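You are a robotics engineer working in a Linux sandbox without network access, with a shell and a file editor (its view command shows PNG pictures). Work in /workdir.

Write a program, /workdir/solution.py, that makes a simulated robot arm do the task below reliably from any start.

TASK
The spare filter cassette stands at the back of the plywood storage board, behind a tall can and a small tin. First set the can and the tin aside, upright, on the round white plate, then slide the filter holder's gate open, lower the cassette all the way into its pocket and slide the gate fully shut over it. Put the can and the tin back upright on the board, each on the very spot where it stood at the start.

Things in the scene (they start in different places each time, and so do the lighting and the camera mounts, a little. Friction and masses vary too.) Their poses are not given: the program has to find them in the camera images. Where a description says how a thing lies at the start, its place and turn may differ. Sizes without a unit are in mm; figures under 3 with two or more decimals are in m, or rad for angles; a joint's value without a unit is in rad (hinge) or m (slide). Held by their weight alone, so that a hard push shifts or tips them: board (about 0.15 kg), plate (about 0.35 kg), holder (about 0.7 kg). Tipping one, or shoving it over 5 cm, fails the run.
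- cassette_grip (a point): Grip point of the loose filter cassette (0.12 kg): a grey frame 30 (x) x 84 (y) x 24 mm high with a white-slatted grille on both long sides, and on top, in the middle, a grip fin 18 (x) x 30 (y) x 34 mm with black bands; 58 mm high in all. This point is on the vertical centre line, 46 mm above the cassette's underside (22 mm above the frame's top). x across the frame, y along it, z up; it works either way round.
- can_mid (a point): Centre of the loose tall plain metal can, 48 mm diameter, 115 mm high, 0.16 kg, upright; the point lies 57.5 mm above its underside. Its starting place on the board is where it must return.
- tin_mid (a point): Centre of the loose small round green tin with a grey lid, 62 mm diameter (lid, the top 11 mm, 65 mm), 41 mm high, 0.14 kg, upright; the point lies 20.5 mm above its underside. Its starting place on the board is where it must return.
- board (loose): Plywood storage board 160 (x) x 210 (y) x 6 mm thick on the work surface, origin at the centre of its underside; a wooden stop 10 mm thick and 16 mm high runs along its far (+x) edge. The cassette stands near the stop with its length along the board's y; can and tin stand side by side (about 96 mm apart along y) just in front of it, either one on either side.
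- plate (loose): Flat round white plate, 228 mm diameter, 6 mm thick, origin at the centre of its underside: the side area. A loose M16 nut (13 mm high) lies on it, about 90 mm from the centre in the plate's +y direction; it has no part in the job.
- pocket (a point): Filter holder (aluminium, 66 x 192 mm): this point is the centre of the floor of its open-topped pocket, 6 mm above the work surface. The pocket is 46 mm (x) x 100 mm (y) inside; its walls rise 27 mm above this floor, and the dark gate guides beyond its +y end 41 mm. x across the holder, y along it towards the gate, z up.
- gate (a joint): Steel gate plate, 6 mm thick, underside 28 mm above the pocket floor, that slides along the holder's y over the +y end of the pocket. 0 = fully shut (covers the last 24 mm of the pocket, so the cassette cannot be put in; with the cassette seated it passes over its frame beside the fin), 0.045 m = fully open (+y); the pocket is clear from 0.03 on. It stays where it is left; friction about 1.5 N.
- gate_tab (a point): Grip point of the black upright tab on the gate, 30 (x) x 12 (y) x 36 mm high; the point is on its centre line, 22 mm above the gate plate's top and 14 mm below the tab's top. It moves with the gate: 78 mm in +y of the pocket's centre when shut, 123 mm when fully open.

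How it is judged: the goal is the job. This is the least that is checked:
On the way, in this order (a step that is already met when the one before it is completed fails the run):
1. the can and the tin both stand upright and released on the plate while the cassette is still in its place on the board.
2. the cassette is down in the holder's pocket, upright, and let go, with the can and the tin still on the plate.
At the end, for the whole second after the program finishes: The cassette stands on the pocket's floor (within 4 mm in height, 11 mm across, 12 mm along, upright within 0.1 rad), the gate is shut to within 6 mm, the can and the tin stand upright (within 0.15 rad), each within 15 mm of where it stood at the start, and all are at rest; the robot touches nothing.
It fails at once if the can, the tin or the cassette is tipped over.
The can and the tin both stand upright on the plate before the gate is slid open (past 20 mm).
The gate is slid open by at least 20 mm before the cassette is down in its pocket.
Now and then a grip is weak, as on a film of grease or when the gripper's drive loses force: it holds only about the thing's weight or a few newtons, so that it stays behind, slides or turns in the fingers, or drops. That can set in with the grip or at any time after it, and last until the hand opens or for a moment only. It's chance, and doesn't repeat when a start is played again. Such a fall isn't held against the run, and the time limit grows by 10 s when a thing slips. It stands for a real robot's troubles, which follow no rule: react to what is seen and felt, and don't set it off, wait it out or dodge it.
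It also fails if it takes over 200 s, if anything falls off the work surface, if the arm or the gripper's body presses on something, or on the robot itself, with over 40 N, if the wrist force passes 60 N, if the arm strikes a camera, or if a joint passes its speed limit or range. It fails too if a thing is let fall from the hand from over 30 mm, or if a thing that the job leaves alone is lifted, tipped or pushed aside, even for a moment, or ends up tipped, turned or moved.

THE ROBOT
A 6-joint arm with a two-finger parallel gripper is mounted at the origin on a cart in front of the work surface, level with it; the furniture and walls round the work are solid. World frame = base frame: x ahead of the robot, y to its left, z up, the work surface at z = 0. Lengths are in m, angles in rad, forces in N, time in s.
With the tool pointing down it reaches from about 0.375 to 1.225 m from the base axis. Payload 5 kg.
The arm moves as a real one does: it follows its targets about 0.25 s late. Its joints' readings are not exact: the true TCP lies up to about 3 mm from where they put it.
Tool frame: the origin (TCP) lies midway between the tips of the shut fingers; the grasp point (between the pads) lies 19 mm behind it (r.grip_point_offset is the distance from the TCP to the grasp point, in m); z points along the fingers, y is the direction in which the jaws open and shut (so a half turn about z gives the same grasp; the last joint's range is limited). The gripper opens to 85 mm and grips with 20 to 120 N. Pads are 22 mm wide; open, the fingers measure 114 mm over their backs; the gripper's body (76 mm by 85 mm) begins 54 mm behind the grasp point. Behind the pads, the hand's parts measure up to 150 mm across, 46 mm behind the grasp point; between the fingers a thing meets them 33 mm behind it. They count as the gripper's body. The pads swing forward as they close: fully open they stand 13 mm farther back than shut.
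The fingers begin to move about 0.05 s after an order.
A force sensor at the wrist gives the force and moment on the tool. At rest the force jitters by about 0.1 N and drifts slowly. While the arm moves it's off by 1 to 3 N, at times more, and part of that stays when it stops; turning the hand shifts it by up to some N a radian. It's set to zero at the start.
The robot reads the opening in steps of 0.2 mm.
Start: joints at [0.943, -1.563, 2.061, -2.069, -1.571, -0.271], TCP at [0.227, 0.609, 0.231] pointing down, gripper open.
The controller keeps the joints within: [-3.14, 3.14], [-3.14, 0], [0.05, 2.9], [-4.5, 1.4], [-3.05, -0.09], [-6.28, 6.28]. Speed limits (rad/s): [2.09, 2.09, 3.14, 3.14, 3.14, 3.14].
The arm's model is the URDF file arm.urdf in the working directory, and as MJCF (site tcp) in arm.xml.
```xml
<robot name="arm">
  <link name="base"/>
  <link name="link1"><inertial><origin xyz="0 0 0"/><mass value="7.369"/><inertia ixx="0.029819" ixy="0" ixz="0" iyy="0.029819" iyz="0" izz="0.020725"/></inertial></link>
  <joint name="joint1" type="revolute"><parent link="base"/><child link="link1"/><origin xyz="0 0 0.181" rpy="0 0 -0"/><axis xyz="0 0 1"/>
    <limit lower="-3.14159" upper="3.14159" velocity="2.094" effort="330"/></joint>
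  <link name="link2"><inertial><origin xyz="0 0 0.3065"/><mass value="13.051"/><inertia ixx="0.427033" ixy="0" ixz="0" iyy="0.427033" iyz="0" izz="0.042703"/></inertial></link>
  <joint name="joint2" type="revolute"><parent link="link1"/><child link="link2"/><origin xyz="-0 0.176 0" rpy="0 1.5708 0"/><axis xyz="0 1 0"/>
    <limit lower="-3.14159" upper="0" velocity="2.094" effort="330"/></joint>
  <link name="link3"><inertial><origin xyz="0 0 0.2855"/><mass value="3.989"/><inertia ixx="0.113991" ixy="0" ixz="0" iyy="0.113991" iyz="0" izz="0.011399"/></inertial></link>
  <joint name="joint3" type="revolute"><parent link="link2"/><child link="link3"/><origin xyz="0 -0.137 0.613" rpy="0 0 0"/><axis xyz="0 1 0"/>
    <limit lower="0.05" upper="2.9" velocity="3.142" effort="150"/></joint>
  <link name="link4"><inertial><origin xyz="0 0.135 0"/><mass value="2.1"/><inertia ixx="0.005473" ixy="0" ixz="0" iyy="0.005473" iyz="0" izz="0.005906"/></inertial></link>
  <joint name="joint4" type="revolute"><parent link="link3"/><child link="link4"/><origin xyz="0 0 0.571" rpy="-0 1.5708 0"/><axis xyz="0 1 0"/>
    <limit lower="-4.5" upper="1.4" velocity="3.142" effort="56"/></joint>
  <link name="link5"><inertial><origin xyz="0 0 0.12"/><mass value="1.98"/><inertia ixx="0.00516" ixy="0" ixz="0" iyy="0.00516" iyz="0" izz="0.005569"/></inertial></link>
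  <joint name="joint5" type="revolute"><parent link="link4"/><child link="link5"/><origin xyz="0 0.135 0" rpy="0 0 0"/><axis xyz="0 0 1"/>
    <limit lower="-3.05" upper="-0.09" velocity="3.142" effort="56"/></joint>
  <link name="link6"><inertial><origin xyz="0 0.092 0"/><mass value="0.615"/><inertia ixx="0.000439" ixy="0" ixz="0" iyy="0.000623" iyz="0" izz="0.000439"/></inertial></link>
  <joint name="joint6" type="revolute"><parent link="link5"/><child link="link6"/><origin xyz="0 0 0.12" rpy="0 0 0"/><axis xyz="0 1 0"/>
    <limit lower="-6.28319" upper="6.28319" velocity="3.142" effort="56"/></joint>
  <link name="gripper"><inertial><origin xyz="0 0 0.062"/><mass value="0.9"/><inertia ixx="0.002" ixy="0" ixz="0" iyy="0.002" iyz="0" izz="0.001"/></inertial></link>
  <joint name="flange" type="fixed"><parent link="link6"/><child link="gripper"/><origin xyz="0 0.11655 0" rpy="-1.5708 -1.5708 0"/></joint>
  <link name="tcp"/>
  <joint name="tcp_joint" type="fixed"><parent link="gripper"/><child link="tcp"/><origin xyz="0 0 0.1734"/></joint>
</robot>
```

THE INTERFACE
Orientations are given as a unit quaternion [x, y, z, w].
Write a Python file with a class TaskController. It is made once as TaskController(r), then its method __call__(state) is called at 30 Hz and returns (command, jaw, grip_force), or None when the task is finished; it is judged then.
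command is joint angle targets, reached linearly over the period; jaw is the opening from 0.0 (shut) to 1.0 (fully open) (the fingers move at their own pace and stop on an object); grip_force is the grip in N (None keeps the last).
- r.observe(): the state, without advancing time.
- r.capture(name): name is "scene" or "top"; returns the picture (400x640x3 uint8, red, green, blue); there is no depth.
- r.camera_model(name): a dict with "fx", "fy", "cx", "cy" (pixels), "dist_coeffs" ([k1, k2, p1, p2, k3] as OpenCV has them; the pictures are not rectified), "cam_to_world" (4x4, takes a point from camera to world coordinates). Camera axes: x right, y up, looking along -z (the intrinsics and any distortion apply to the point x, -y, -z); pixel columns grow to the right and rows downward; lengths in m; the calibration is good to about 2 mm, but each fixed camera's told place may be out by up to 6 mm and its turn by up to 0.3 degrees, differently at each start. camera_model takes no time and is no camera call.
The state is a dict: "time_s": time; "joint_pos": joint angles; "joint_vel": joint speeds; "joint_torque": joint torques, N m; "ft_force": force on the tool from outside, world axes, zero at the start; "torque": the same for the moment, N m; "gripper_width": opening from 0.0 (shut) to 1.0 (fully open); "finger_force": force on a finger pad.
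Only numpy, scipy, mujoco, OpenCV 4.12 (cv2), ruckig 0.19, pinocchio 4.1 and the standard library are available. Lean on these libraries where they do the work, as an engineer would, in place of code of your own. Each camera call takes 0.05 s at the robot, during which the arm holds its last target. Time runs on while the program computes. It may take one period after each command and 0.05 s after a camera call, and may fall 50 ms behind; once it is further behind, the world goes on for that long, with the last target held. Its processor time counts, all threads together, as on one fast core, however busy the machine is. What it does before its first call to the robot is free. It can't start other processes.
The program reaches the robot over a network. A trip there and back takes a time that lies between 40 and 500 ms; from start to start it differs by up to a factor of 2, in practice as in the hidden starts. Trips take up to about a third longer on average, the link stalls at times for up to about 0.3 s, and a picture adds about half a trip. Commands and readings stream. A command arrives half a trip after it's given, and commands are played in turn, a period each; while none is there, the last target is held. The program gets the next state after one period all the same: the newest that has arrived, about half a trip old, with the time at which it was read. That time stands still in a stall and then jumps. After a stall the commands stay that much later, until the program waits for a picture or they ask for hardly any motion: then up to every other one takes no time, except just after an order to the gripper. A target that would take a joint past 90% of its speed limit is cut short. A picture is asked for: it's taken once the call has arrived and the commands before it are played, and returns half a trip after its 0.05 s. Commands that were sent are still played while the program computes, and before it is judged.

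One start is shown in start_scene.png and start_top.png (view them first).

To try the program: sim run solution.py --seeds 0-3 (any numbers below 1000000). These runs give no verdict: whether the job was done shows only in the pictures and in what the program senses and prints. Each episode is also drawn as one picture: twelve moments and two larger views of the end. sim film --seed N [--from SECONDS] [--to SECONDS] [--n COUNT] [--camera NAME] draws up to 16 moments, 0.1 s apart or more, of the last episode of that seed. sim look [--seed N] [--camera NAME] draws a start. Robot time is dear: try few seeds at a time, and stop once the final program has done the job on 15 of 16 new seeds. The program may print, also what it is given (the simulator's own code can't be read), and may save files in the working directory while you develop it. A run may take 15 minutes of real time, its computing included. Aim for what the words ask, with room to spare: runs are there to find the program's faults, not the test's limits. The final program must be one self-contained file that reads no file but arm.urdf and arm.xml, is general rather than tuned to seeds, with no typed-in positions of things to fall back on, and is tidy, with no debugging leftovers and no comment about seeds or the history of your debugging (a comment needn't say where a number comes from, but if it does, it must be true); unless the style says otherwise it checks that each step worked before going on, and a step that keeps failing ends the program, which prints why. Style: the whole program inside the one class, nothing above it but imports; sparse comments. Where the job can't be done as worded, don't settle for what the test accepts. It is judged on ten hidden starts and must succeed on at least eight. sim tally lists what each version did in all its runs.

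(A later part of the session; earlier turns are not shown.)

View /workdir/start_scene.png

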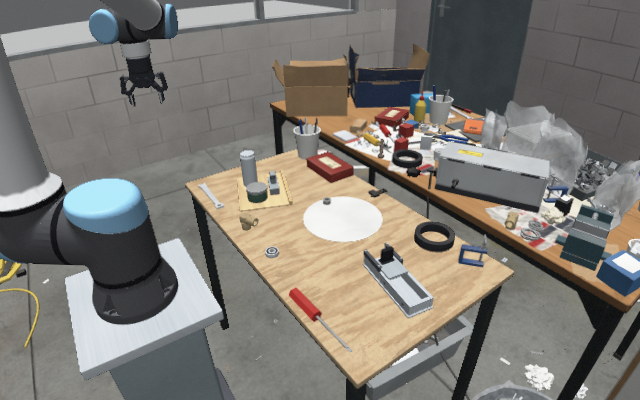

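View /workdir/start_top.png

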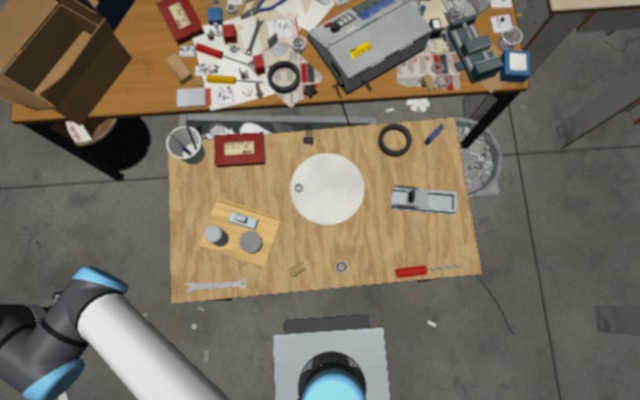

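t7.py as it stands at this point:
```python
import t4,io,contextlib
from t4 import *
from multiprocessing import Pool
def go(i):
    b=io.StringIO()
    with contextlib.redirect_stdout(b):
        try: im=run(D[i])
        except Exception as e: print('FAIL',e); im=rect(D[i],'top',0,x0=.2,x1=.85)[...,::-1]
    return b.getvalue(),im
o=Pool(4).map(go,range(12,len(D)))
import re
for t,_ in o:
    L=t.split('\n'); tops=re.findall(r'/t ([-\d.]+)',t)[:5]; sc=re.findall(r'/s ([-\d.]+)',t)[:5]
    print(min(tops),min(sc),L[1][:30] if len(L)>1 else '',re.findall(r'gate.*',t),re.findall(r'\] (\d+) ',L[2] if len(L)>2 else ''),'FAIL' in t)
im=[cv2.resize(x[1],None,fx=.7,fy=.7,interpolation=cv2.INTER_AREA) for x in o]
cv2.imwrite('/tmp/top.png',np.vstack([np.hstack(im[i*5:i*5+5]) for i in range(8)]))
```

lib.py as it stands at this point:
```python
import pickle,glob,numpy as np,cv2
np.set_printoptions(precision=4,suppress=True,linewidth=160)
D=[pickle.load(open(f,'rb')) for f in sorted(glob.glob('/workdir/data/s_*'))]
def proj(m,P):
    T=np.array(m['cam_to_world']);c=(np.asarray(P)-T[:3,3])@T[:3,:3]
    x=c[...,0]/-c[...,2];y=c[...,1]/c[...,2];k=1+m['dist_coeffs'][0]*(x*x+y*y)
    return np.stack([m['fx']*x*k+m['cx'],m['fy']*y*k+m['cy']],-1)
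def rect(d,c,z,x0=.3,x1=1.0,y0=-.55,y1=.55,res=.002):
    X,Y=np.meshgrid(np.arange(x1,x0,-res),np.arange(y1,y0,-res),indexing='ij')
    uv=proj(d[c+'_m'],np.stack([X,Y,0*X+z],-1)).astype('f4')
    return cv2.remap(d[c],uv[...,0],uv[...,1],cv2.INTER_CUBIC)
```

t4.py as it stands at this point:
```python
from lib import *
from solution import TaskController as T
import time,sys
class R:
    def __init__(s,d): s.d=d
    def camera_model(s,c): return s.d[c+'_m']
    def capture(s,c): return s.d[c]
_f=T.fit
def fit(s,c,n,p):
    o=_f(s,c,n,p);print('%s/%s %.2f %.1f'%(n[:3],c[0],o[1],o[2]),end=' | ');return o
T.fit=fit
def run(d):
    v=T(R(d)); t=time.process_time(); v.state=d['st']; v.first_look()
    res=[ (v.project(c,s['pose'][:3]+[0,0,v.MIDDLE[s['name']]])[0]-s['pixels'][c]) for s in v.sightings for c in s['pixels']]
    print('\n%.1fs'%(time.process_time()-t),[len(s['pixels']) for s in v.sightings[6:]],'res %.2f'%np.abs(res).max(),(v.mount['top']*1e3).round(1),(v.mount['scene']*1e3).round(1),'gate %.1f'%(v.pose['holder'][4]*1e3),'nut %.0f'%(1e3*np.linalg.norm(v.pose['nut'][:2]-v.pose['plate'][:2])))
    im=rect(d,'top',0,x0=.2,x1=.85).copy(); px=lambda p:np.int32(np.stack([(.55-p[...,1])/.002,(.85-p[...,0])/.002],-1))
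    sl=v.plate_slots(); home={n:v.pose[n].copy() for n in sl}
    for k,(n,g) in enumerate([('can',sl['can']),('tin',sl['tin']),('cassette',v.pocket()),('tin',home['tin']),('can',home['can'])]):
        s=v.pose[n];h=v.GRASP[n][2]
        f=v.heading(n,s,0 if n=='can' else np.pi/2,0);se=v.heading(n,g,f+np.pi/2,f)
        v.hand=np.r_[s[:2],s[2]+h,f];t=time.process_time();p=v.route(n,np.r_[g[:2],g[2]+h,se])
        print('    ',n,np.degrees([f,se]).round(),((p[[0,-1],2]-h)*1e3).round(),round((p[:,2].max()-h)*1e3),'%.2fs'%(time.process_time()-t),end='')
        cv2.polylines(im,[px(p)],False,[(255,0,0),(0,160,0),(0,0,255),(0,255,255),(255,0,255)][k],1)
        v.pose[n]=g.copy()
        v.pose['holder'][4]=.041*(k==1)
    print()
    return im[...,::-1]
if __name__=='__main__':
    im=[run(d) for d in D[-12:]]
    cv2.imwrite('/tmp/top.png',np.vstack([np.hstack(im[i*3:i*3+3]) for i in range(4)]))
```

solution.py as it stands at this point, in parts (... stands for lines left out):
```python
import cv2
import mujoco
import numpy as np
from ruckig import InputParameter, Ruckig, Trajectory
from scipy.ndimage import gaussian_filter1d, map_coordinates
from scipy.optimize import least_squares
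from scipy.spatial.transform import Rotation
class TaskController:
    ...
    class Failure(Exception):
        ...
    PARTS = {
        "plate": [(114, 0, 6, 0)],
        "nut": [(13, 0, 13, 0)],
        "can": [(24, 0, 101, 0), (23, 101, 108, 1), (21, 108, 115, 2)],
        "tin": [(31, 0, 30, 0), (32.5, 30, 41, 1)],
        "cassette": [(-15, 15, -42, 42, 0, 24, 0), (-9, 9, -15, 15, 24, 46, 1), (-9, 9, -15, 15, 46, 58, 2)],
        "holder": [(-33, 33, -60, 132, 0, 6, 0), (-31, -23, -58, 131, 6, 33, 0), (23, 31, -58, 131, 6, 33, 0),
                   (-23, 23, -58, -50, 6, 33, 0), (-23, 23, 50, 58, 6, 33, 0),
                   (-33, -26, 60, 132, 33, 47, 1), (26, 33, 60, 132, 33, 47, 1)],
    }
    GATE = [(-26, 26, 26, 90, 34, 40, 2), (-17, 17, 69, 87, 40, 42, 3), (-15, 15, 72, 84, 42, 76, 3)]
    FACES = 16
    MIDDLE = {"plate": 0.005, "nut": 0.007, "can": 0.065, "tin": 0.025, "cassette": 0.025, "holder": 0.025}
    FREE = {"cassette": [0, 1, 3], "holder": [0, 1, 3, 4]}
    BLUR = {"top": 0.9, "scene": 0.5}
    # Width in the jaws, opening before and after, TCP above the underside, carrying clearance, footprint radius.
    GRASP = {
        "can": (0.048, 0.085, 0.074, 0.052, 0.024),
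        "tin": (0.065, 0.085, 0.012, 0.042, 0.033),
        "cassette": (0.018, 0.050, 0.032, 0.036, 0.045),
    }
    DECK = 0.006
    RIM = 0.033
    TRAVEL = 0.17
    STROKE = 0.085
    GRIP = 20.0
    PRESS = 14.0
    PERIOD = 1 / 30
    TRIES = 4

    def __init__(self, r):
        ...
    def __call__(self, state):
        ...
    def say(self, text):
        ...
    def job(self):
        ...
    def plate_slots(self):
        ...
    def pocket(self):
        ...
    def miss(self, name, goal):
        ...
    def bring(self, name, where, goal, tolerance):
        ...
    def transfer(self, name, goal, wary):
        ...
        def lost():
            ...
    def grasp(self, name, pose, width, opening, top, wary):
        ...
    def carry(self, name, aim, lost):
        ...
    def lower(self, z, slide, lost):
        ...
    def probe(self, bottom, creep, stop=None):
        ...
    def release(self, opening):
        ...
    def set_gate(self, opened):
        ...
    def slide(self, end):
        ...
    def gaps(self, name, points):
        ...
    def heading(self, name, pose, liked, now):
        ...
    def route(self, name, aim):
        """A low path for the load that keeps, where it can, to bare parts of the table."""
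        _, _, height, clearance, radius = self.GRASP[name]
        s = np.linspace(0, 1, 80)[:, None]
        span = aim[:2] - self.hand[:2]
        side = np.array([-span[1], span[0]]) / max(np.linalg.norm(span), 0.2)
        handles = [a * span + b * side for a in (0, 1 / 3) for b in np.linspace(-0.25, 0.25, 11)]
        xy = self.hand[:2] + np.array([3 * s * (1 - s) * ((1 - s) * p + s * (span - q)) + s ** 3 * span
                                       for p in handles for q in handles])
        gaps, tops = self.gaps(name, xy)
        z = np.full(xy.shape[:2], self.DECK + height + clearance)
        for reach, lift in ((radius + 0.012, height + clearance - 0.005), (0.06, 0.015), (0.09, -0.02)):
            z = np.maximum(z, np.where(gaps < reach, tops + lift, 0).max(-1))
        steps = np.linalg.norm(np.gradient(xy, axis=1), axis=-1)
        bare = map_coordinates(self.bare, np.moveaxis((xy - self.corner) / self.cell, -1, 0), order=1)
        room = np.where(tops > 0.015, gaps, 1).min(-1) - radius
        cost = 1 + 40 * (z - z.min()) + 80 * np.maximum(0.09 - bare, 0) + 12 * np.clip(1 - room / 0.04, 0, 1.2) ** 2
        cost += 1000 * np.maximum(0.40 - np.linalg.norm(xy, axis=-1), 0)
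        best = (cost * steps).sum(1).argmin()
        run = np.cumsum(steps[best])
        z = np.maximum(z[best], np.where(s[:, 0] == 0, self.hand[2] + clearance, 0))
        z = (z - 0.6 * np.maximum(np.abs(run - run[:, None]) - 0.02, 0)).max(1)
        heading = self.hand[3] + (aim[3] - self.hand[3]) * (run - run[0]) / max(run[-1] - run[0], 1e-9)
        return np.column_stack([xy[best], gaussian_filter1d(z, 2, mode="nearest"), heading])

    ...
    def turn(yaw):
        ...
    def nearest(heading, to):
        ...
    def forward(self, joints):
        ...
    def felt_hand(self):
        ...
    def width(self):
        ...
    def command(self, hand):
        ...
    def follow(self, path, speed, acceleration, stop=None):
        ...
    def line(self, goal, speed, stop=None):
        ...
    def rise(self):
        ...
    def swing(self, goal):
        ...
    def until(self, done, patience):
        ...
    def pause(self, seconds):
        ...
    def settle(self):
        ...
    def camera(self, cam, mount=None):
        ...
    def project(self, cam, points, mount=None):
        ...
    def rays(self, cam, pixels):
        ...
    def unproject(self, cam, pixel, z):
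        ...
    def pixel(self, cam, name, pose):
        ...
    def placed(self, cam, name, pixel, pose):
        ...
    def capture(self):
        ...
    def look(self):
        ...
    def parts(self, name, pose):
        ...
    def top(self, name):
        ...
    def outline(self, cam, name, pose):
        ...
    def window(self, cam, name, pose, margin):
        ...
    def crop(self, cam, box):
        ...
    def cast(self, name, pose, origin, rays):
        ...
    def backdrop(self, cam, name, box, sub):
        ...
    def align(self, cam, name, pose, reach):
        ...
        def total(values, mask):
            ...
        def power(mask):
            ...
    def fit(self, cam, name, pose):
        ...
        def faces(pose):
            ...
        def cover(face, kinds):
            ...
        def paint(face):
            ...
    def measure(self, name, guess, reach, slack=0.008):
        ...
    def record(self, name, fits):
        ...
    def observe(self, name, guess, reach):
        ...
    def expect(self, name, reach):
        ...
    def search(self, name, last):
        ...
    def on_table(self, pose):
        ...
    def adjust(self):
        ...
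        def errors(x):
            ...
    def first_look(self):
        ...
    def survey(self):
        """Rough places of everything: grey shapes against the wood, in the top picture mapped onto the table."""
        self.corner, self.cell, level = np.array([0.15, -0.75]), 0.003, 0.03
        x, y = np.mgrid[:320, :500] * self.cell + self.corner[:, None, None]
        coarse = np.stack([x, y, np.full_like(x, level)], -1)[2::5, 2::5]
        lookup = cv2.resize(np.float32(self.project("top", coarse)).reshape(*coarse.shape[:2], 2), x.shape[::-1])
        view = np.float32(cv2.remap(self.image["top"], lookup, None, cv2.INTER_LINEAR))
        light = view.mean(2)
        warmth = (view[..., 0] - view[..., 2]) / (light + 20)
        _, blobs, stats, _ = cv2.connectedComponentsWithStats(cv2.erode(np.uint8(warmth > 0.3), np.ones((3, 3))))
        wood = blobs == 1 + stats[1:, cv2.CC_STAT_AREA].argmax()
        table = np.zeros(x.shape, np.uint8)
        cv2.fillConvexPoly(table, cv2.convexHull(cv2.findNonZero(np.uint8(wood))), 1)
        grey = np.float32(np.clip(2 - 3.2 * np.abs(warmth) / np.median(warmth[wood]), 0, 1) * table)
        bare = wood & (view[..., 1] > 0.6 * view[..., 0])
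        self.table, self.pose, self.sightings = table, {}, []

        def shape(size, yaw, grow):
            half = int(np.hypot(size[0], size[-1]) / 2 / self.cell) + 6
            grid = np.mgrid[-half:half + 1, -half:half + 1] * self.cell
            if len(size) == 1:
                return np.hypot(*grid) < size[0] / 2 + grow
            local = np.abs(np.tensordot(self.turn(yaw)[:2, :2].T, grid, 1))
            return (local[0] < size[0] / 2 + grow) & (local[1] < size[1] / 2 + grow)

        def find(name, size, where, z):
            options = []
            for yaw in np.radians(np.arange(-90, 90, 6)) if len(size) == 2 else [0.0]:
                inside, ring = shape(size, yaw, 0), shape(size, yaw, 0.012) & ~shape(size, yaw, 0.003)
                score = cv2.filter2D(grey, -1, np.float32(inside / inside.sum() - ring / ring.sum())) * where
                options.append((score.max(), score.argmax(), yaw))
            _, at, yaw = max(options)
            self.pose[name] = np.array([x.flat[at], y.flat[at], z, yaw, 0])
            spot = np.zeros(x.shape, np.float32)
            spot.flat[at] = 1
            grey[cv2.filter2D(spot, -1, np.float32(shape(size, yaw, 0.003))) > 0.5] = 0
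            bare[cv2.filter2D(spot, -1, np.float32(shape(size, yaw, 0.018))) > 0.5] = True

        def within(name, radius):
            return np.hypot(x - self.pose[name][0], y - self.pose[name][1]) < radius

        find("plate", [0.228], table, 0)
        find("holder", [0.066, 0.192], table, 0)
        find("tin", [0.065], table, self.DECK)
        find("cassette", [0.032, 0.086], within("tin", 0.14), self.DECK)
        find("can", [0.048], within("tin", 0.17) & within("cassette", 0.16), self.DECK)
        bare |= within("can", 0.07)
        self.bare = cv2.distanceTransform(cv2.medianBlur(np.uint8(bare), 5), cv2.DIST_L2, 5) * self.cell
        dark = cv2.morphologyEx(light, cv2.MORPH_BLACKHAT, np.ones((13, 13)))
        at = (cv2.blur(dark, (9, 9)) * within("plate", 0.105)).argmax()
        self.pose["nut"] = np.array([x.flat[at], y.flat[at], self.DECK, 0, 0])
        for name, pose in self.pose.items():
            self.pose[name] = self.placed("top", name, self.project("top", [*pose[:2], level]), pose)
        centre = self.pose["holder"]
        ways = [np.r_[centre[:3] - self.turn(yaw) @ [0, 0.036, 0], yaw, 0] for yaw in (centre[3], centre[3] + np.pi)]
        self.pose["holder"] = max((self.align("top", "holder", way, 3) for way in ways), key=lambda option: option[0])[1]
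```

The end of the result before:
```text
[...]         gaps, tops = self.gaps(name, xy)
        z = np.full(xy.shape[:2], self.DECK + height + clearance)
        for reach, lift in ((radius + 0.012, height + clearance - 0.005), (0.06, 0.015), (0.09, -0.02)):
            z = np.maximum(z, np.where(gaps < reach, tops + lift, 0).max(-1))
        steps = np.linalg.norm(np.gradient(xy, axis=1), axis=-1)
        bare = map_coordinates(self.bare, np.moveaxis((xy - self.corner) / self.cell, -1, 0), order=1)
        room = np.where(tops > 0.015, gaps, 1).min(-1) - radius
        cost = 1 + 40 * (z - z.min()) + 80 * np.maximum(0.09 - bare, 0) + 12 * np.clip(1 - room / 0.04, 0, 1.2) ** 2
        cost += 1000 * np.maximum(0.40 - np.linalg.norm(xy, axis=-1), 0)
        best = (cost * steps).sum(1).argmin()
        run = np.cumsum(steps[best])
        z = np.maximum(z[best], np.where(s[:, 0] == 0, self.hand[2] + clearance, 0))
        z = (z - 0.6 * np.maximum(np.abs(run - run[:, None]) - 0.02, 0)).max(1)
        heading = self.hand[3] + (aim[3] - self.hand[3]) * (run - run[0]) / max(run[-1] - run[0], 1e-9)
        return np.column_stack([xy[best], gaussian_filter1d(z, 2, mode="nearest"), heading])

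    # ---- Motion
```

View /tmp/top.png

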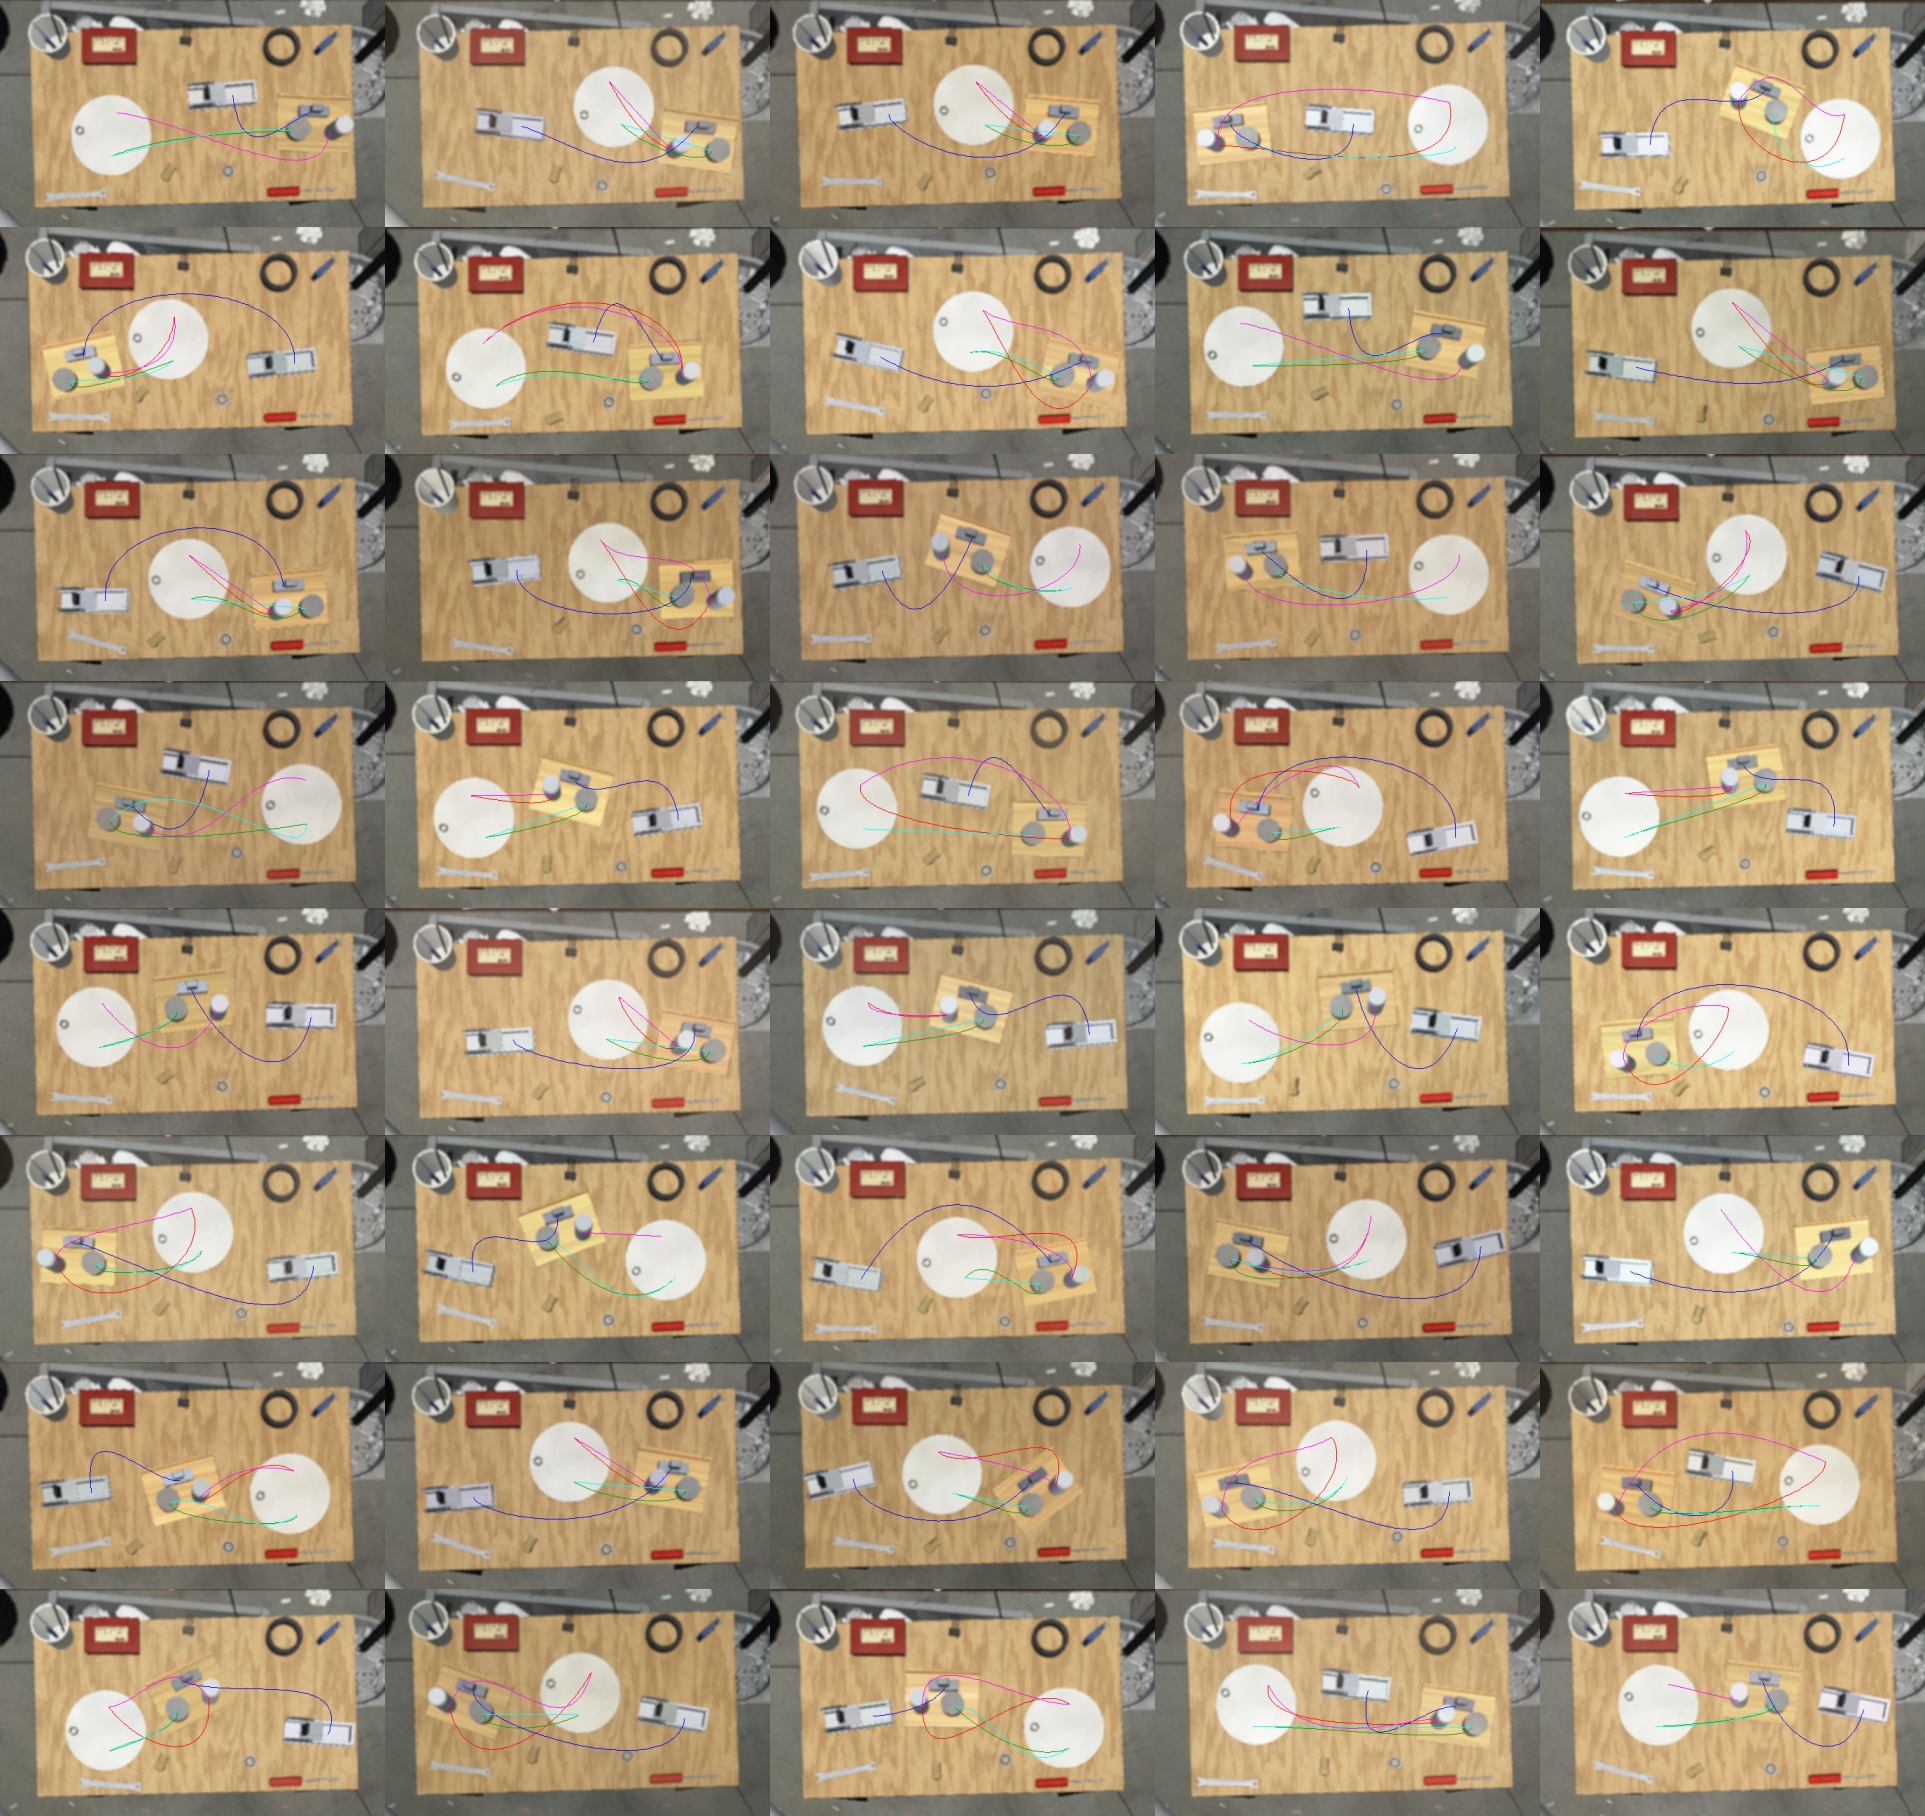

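```bash
cd /workdir; python - <<'E'
s=open('solution.py').read()
def rep(a,b):
    global s
    assert s.count(a)==1,(s.count(a),a)
    s=s.replace(a,b)
rep('''        bare = wood & (view[..., 1] > 0.6 * view[..., 0])
''','''        tint = cv2.blur(view[..., 1] / (view[..., 0] + 1), (3, 3))
        brass = (cv2.morphologyEx(tint, cv2.MORPH_TOPHAT, np.ones((17, 17))) > 0.035) & (light < np.median(light[wood]))
        bare = wood & (tint > 0.6) & ~brass
''')
rep('''        steps = np.linalg.norm(np.gradient(xy, axis=1), axis=-1)
        bare = map_coordinates(self.bare, np.moveaxis((xy - self.corner) / self.cell, -1, 0), order=1)
''','''        bare = map_coordinates(self.bare, np.moveaxis((xy - self.corner) / self.cell, -1, 0), order=1)
        z = np.maximum(z, np.where(bare < radius + 0.015, self.CLUTTER + height + clearance, 0))
        steps = np.linalg.norm(np.gradient(xy, axis=1), axis=-1)
''')
rep("+ 12 * np.clip(1 - room / 0.04, 0, 1.2) ** 2\n","\n        cost += (12 if name == \"can\" else 1.5) * np.clip(1 - room / 0.04, 0, 1.2) ** 2\n")
s=s.replace("np.maximum(0.09 - bare, 0) \n","np.maximum(0.09 - bare, 0)\n")
rep("    RIM = 0.033\n","    RIM = 0.033\n    CLUTTER = 0.04\n")
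open('solution.py','w').write(s)
s=open('t4.py').read()
s=s.replace("    sl=v.plate_slots()","    ii=np.argwhere((v.bare==0)&(v.table>0));q=px(ii*v.cell+v.corner);q=q[(q[:,0]>=0)&(q[:,0]<im.shape[1])&(q[:,1]>=0)&(q[:,1]<im.shape[0])];im[q[:,1],q[:,0]]=(0,0,0)\n    sl=v.plate_slots()")
open('t4.py','w').write(s)
E
OMP_NUM_THREADS=1 python t7.py | sed 's/.*nut//' | paste - -
```

View /tmp/top.png

```text
 90'] ['58', '67', '64', '48', '58'] False	 88'] ['58', '48', '78', '48', '58'] False
 86'] ['58', '67', '78', '48', '58'] False	 86'] ['94', '67', '78', '48', '58'] False
 89'] ['58', '67', '64', '56', '58'] False	 88'] ['58', '48', '78', '48', '58'] False
 87'] ['111', '67', '64', '48', '58'] False	 88'] ['92', '67', '78', '48', '58'] False
 92'] ['58', '67', '64', '48', '58'] False	 90'] ['58', '67', '64', '48', '58'] False
 92'] ['58', '67', '78', '48', '58'] False	 86'] ['92', '67', '78', '48', '58'] False
 89'] ['58', '48', '64', '48', '58'] False	 90'] ['58', '67', '77', '48', '58'] False
 87'] ['58', '67', '78', '48', '58'] False	 90'] ['58', '67', '64', '48', '58'] False
 90'] ['58', '67', '64', '48', '58'] False	 92'] ['94', '67', '64', '48', '58'] False
 90'] ['58', '67', '90', '48', '58'] False	 92'] ['58', '48', '64', '48', '58'] False
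 91'] ['58', '67', '78', '48', '58'] False	 92'] ['58', '67', '78', '48', '58'] False
 90'] ['58', '67', '78', '48', '58'] False	 90'] ['58', '67', '78', '48', '58'] False
 88'] ['77', '48', '89', '48', '58'] False	 89'] ['58', '67', '107', '48', '58'] False
 91'] ['58', '67', '64', '56', '58'] False	 88'] ['77', '67', '78', '48', '58'] False
 94'] ['58', '67', '78', '48', '58'] False	 87'] ['58', '67', '64', '48', '58'] False
 86'] ['58', '67', '64', '56', '58'] False	 90'] ['58', '67', '64', '48', '58'] False
 87'] ['77', '67', '78', '48', '58'] False	 93'] ['92', '67', '107', '48', '58'] False
 90'] ['94', '67', '64', '48', '92'] False	 91'] ['58', '48', '78', '48', '58'] False
 88'] ['58', '67', '107', '48', '58'] False	 86'] ['58', '67', '64', '56', '58'] False
 94'] ['58', '67', '64', '48', '58'] False	 86'] ['58', '67', '78', '48', '58'] False
```

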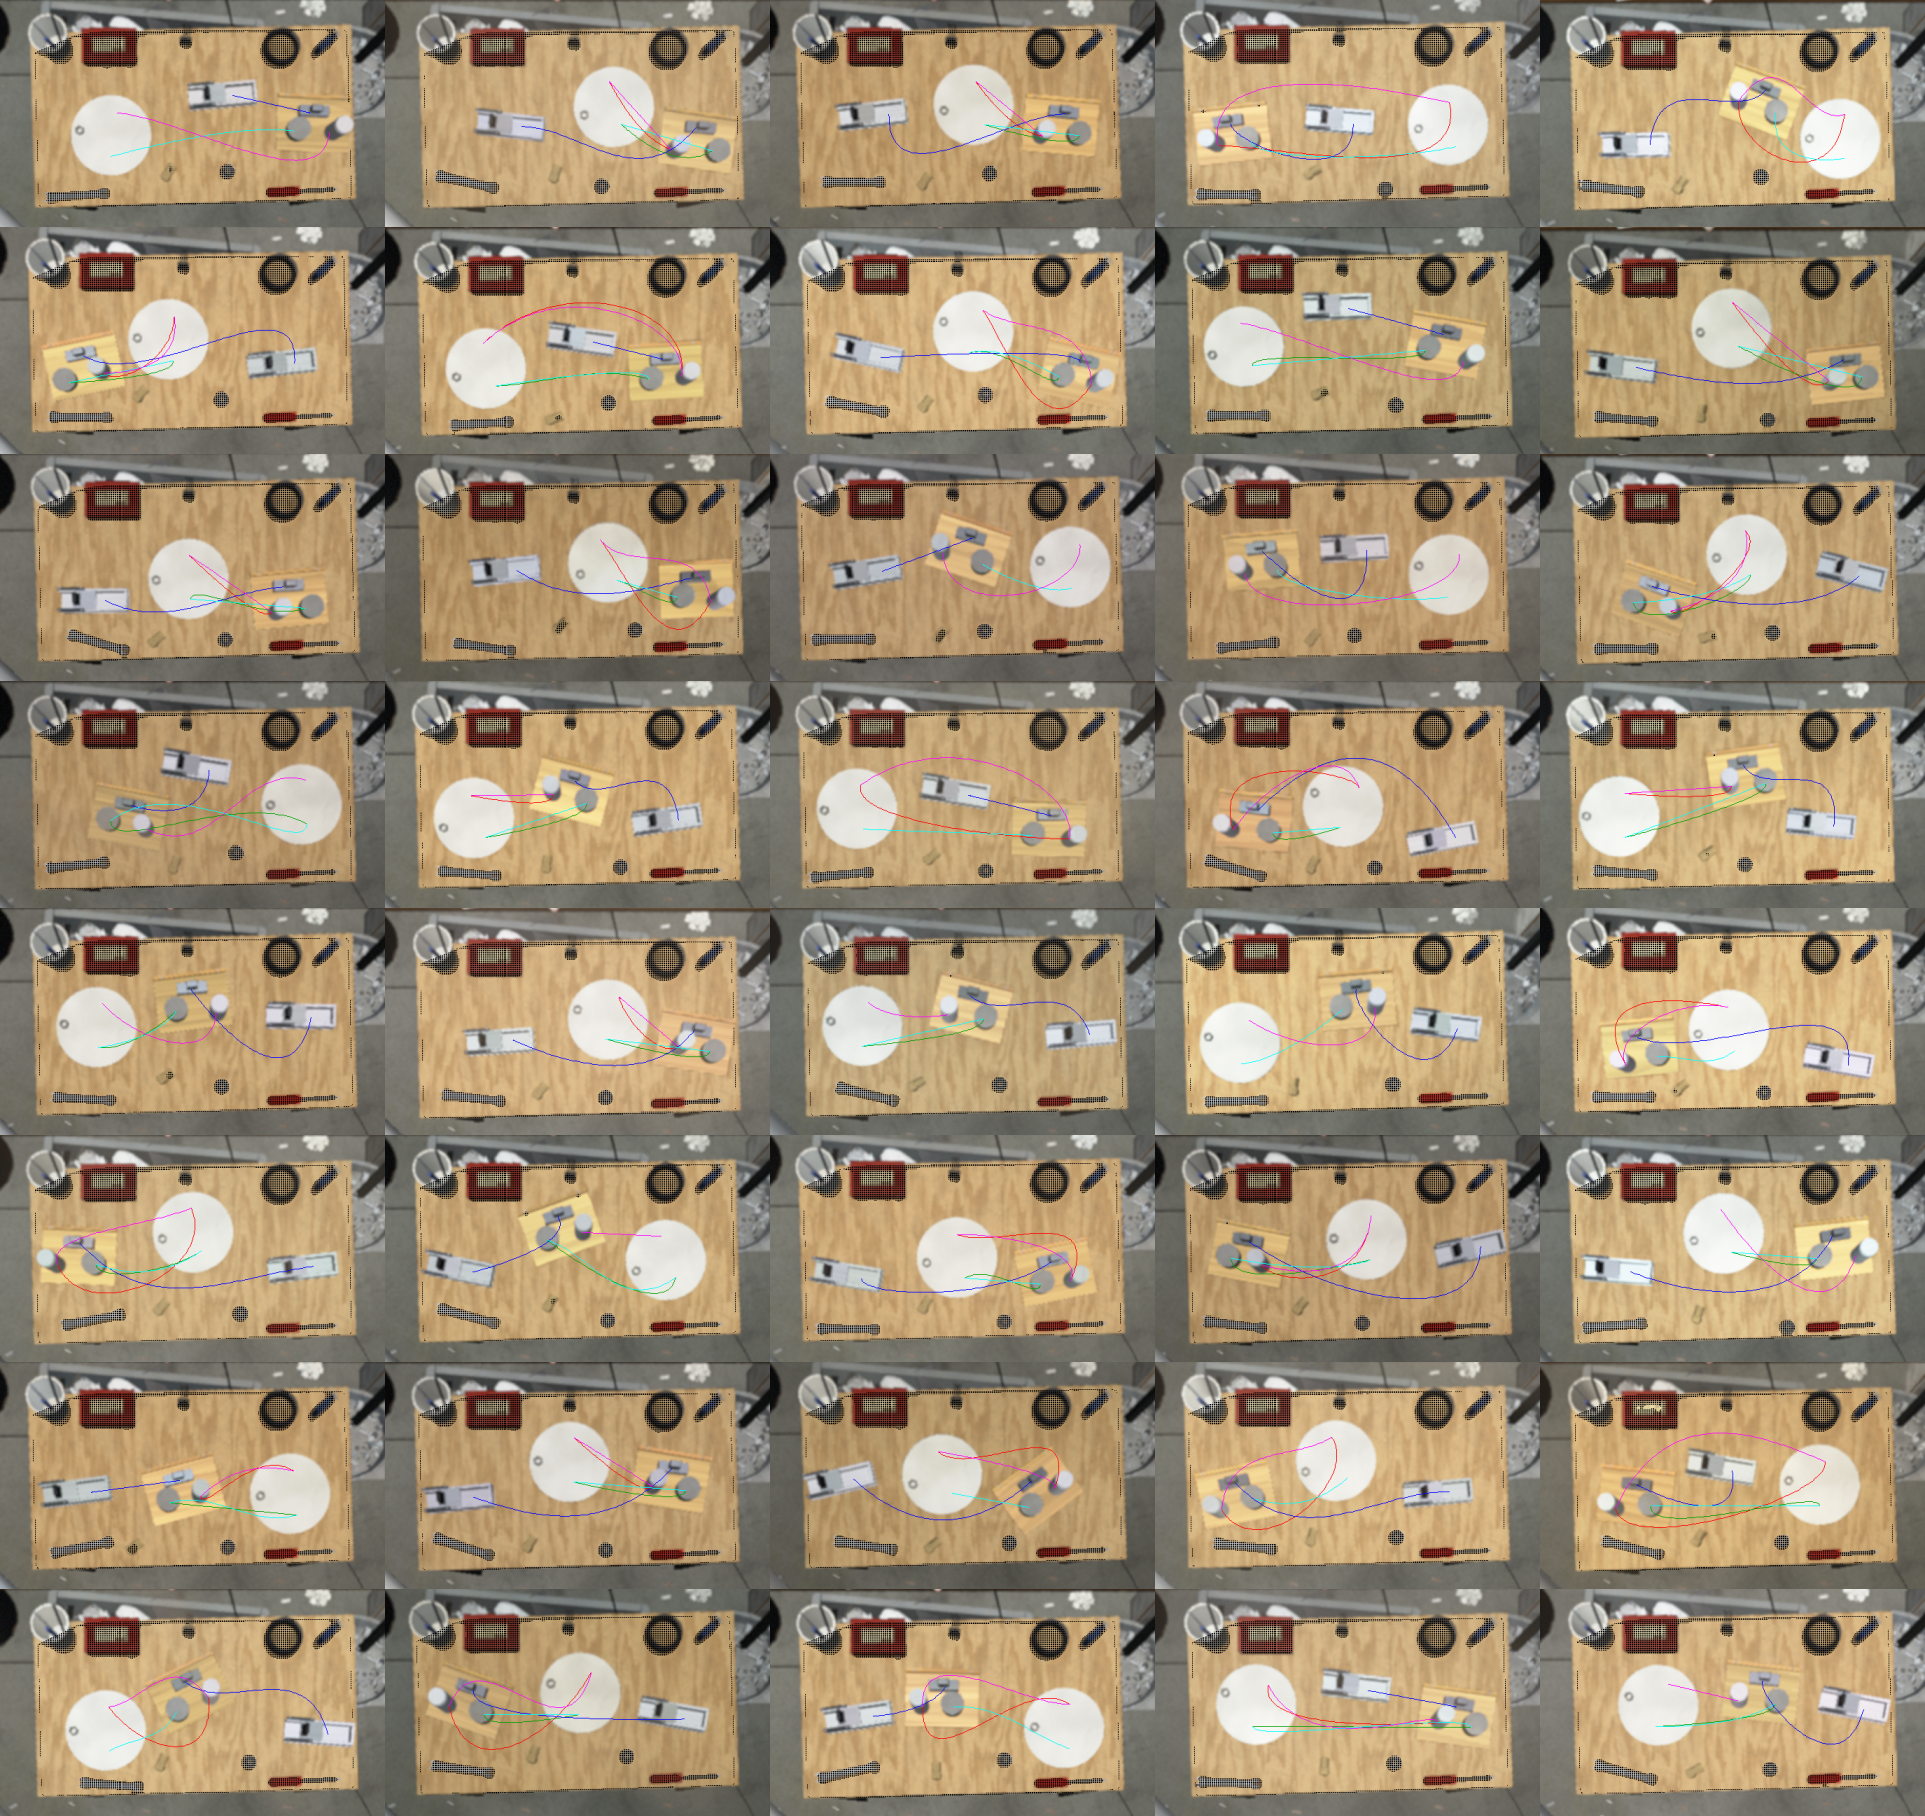

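```bash
cd /workdir; python - <<'E'
from lib import *
T=[]
for d in D[12:32]:
    v=np.float32(rect(d,'top',.03,x0=.25,x1=.8,y0=-.48,y1=.48,res=.003));v=cv2.blur(v,(3,3))
    l=v.mean(2);w=(v[...,0]-v[...,2])/(l+20)>.3;w&=v[...,1]>.6*v[...,0]
    w=cv2.erode(np.uint8(w),np.ones((5,5)))>0
    A=np.dstack([v[...,0],v[...,2],np.ones_like(l)]);m=w
    for _ in range(3):
        c=np.linalg.lstsq(A[m],v[...,1][m],rcond=None)[0];r=v[...,1]-A@c;sd=1.48*np.median(np.abs(r[w]));m=w&(np.abs(r)<2.5*sd)
    print(round(sd,2),np.sort((r*w)[135:170,80:160].ravel())[-40].round(1),end=' | ')
    T.append(np.uint8((128+r*w*20).clip(0,255)))
cv2.imwrite('/tmp/a.png',np.vstack([np.hstack(T[i*5:i*5+5]) for i in range(4)]))
E
```

View /tmp/a.png

```text
0.37 4.9 | 0.51 5.5 | 0.43 6.5 | 0.44 4.9 | 0.49 5.8 | 0.38 7.2 | 0.38 5.2 | 0.4 5.7 | 0.56 5.2 | 0.42 3.9 | 0.37 5.5 | 0.75 7.0 | 0.38 5.4 | 0.49 6.3 | 0.39 5.7 | 0.39 4.1 | 0.49 7.3 | 0.41 5.3 | 0.4 4.0 | 0.55 4.4 |
```

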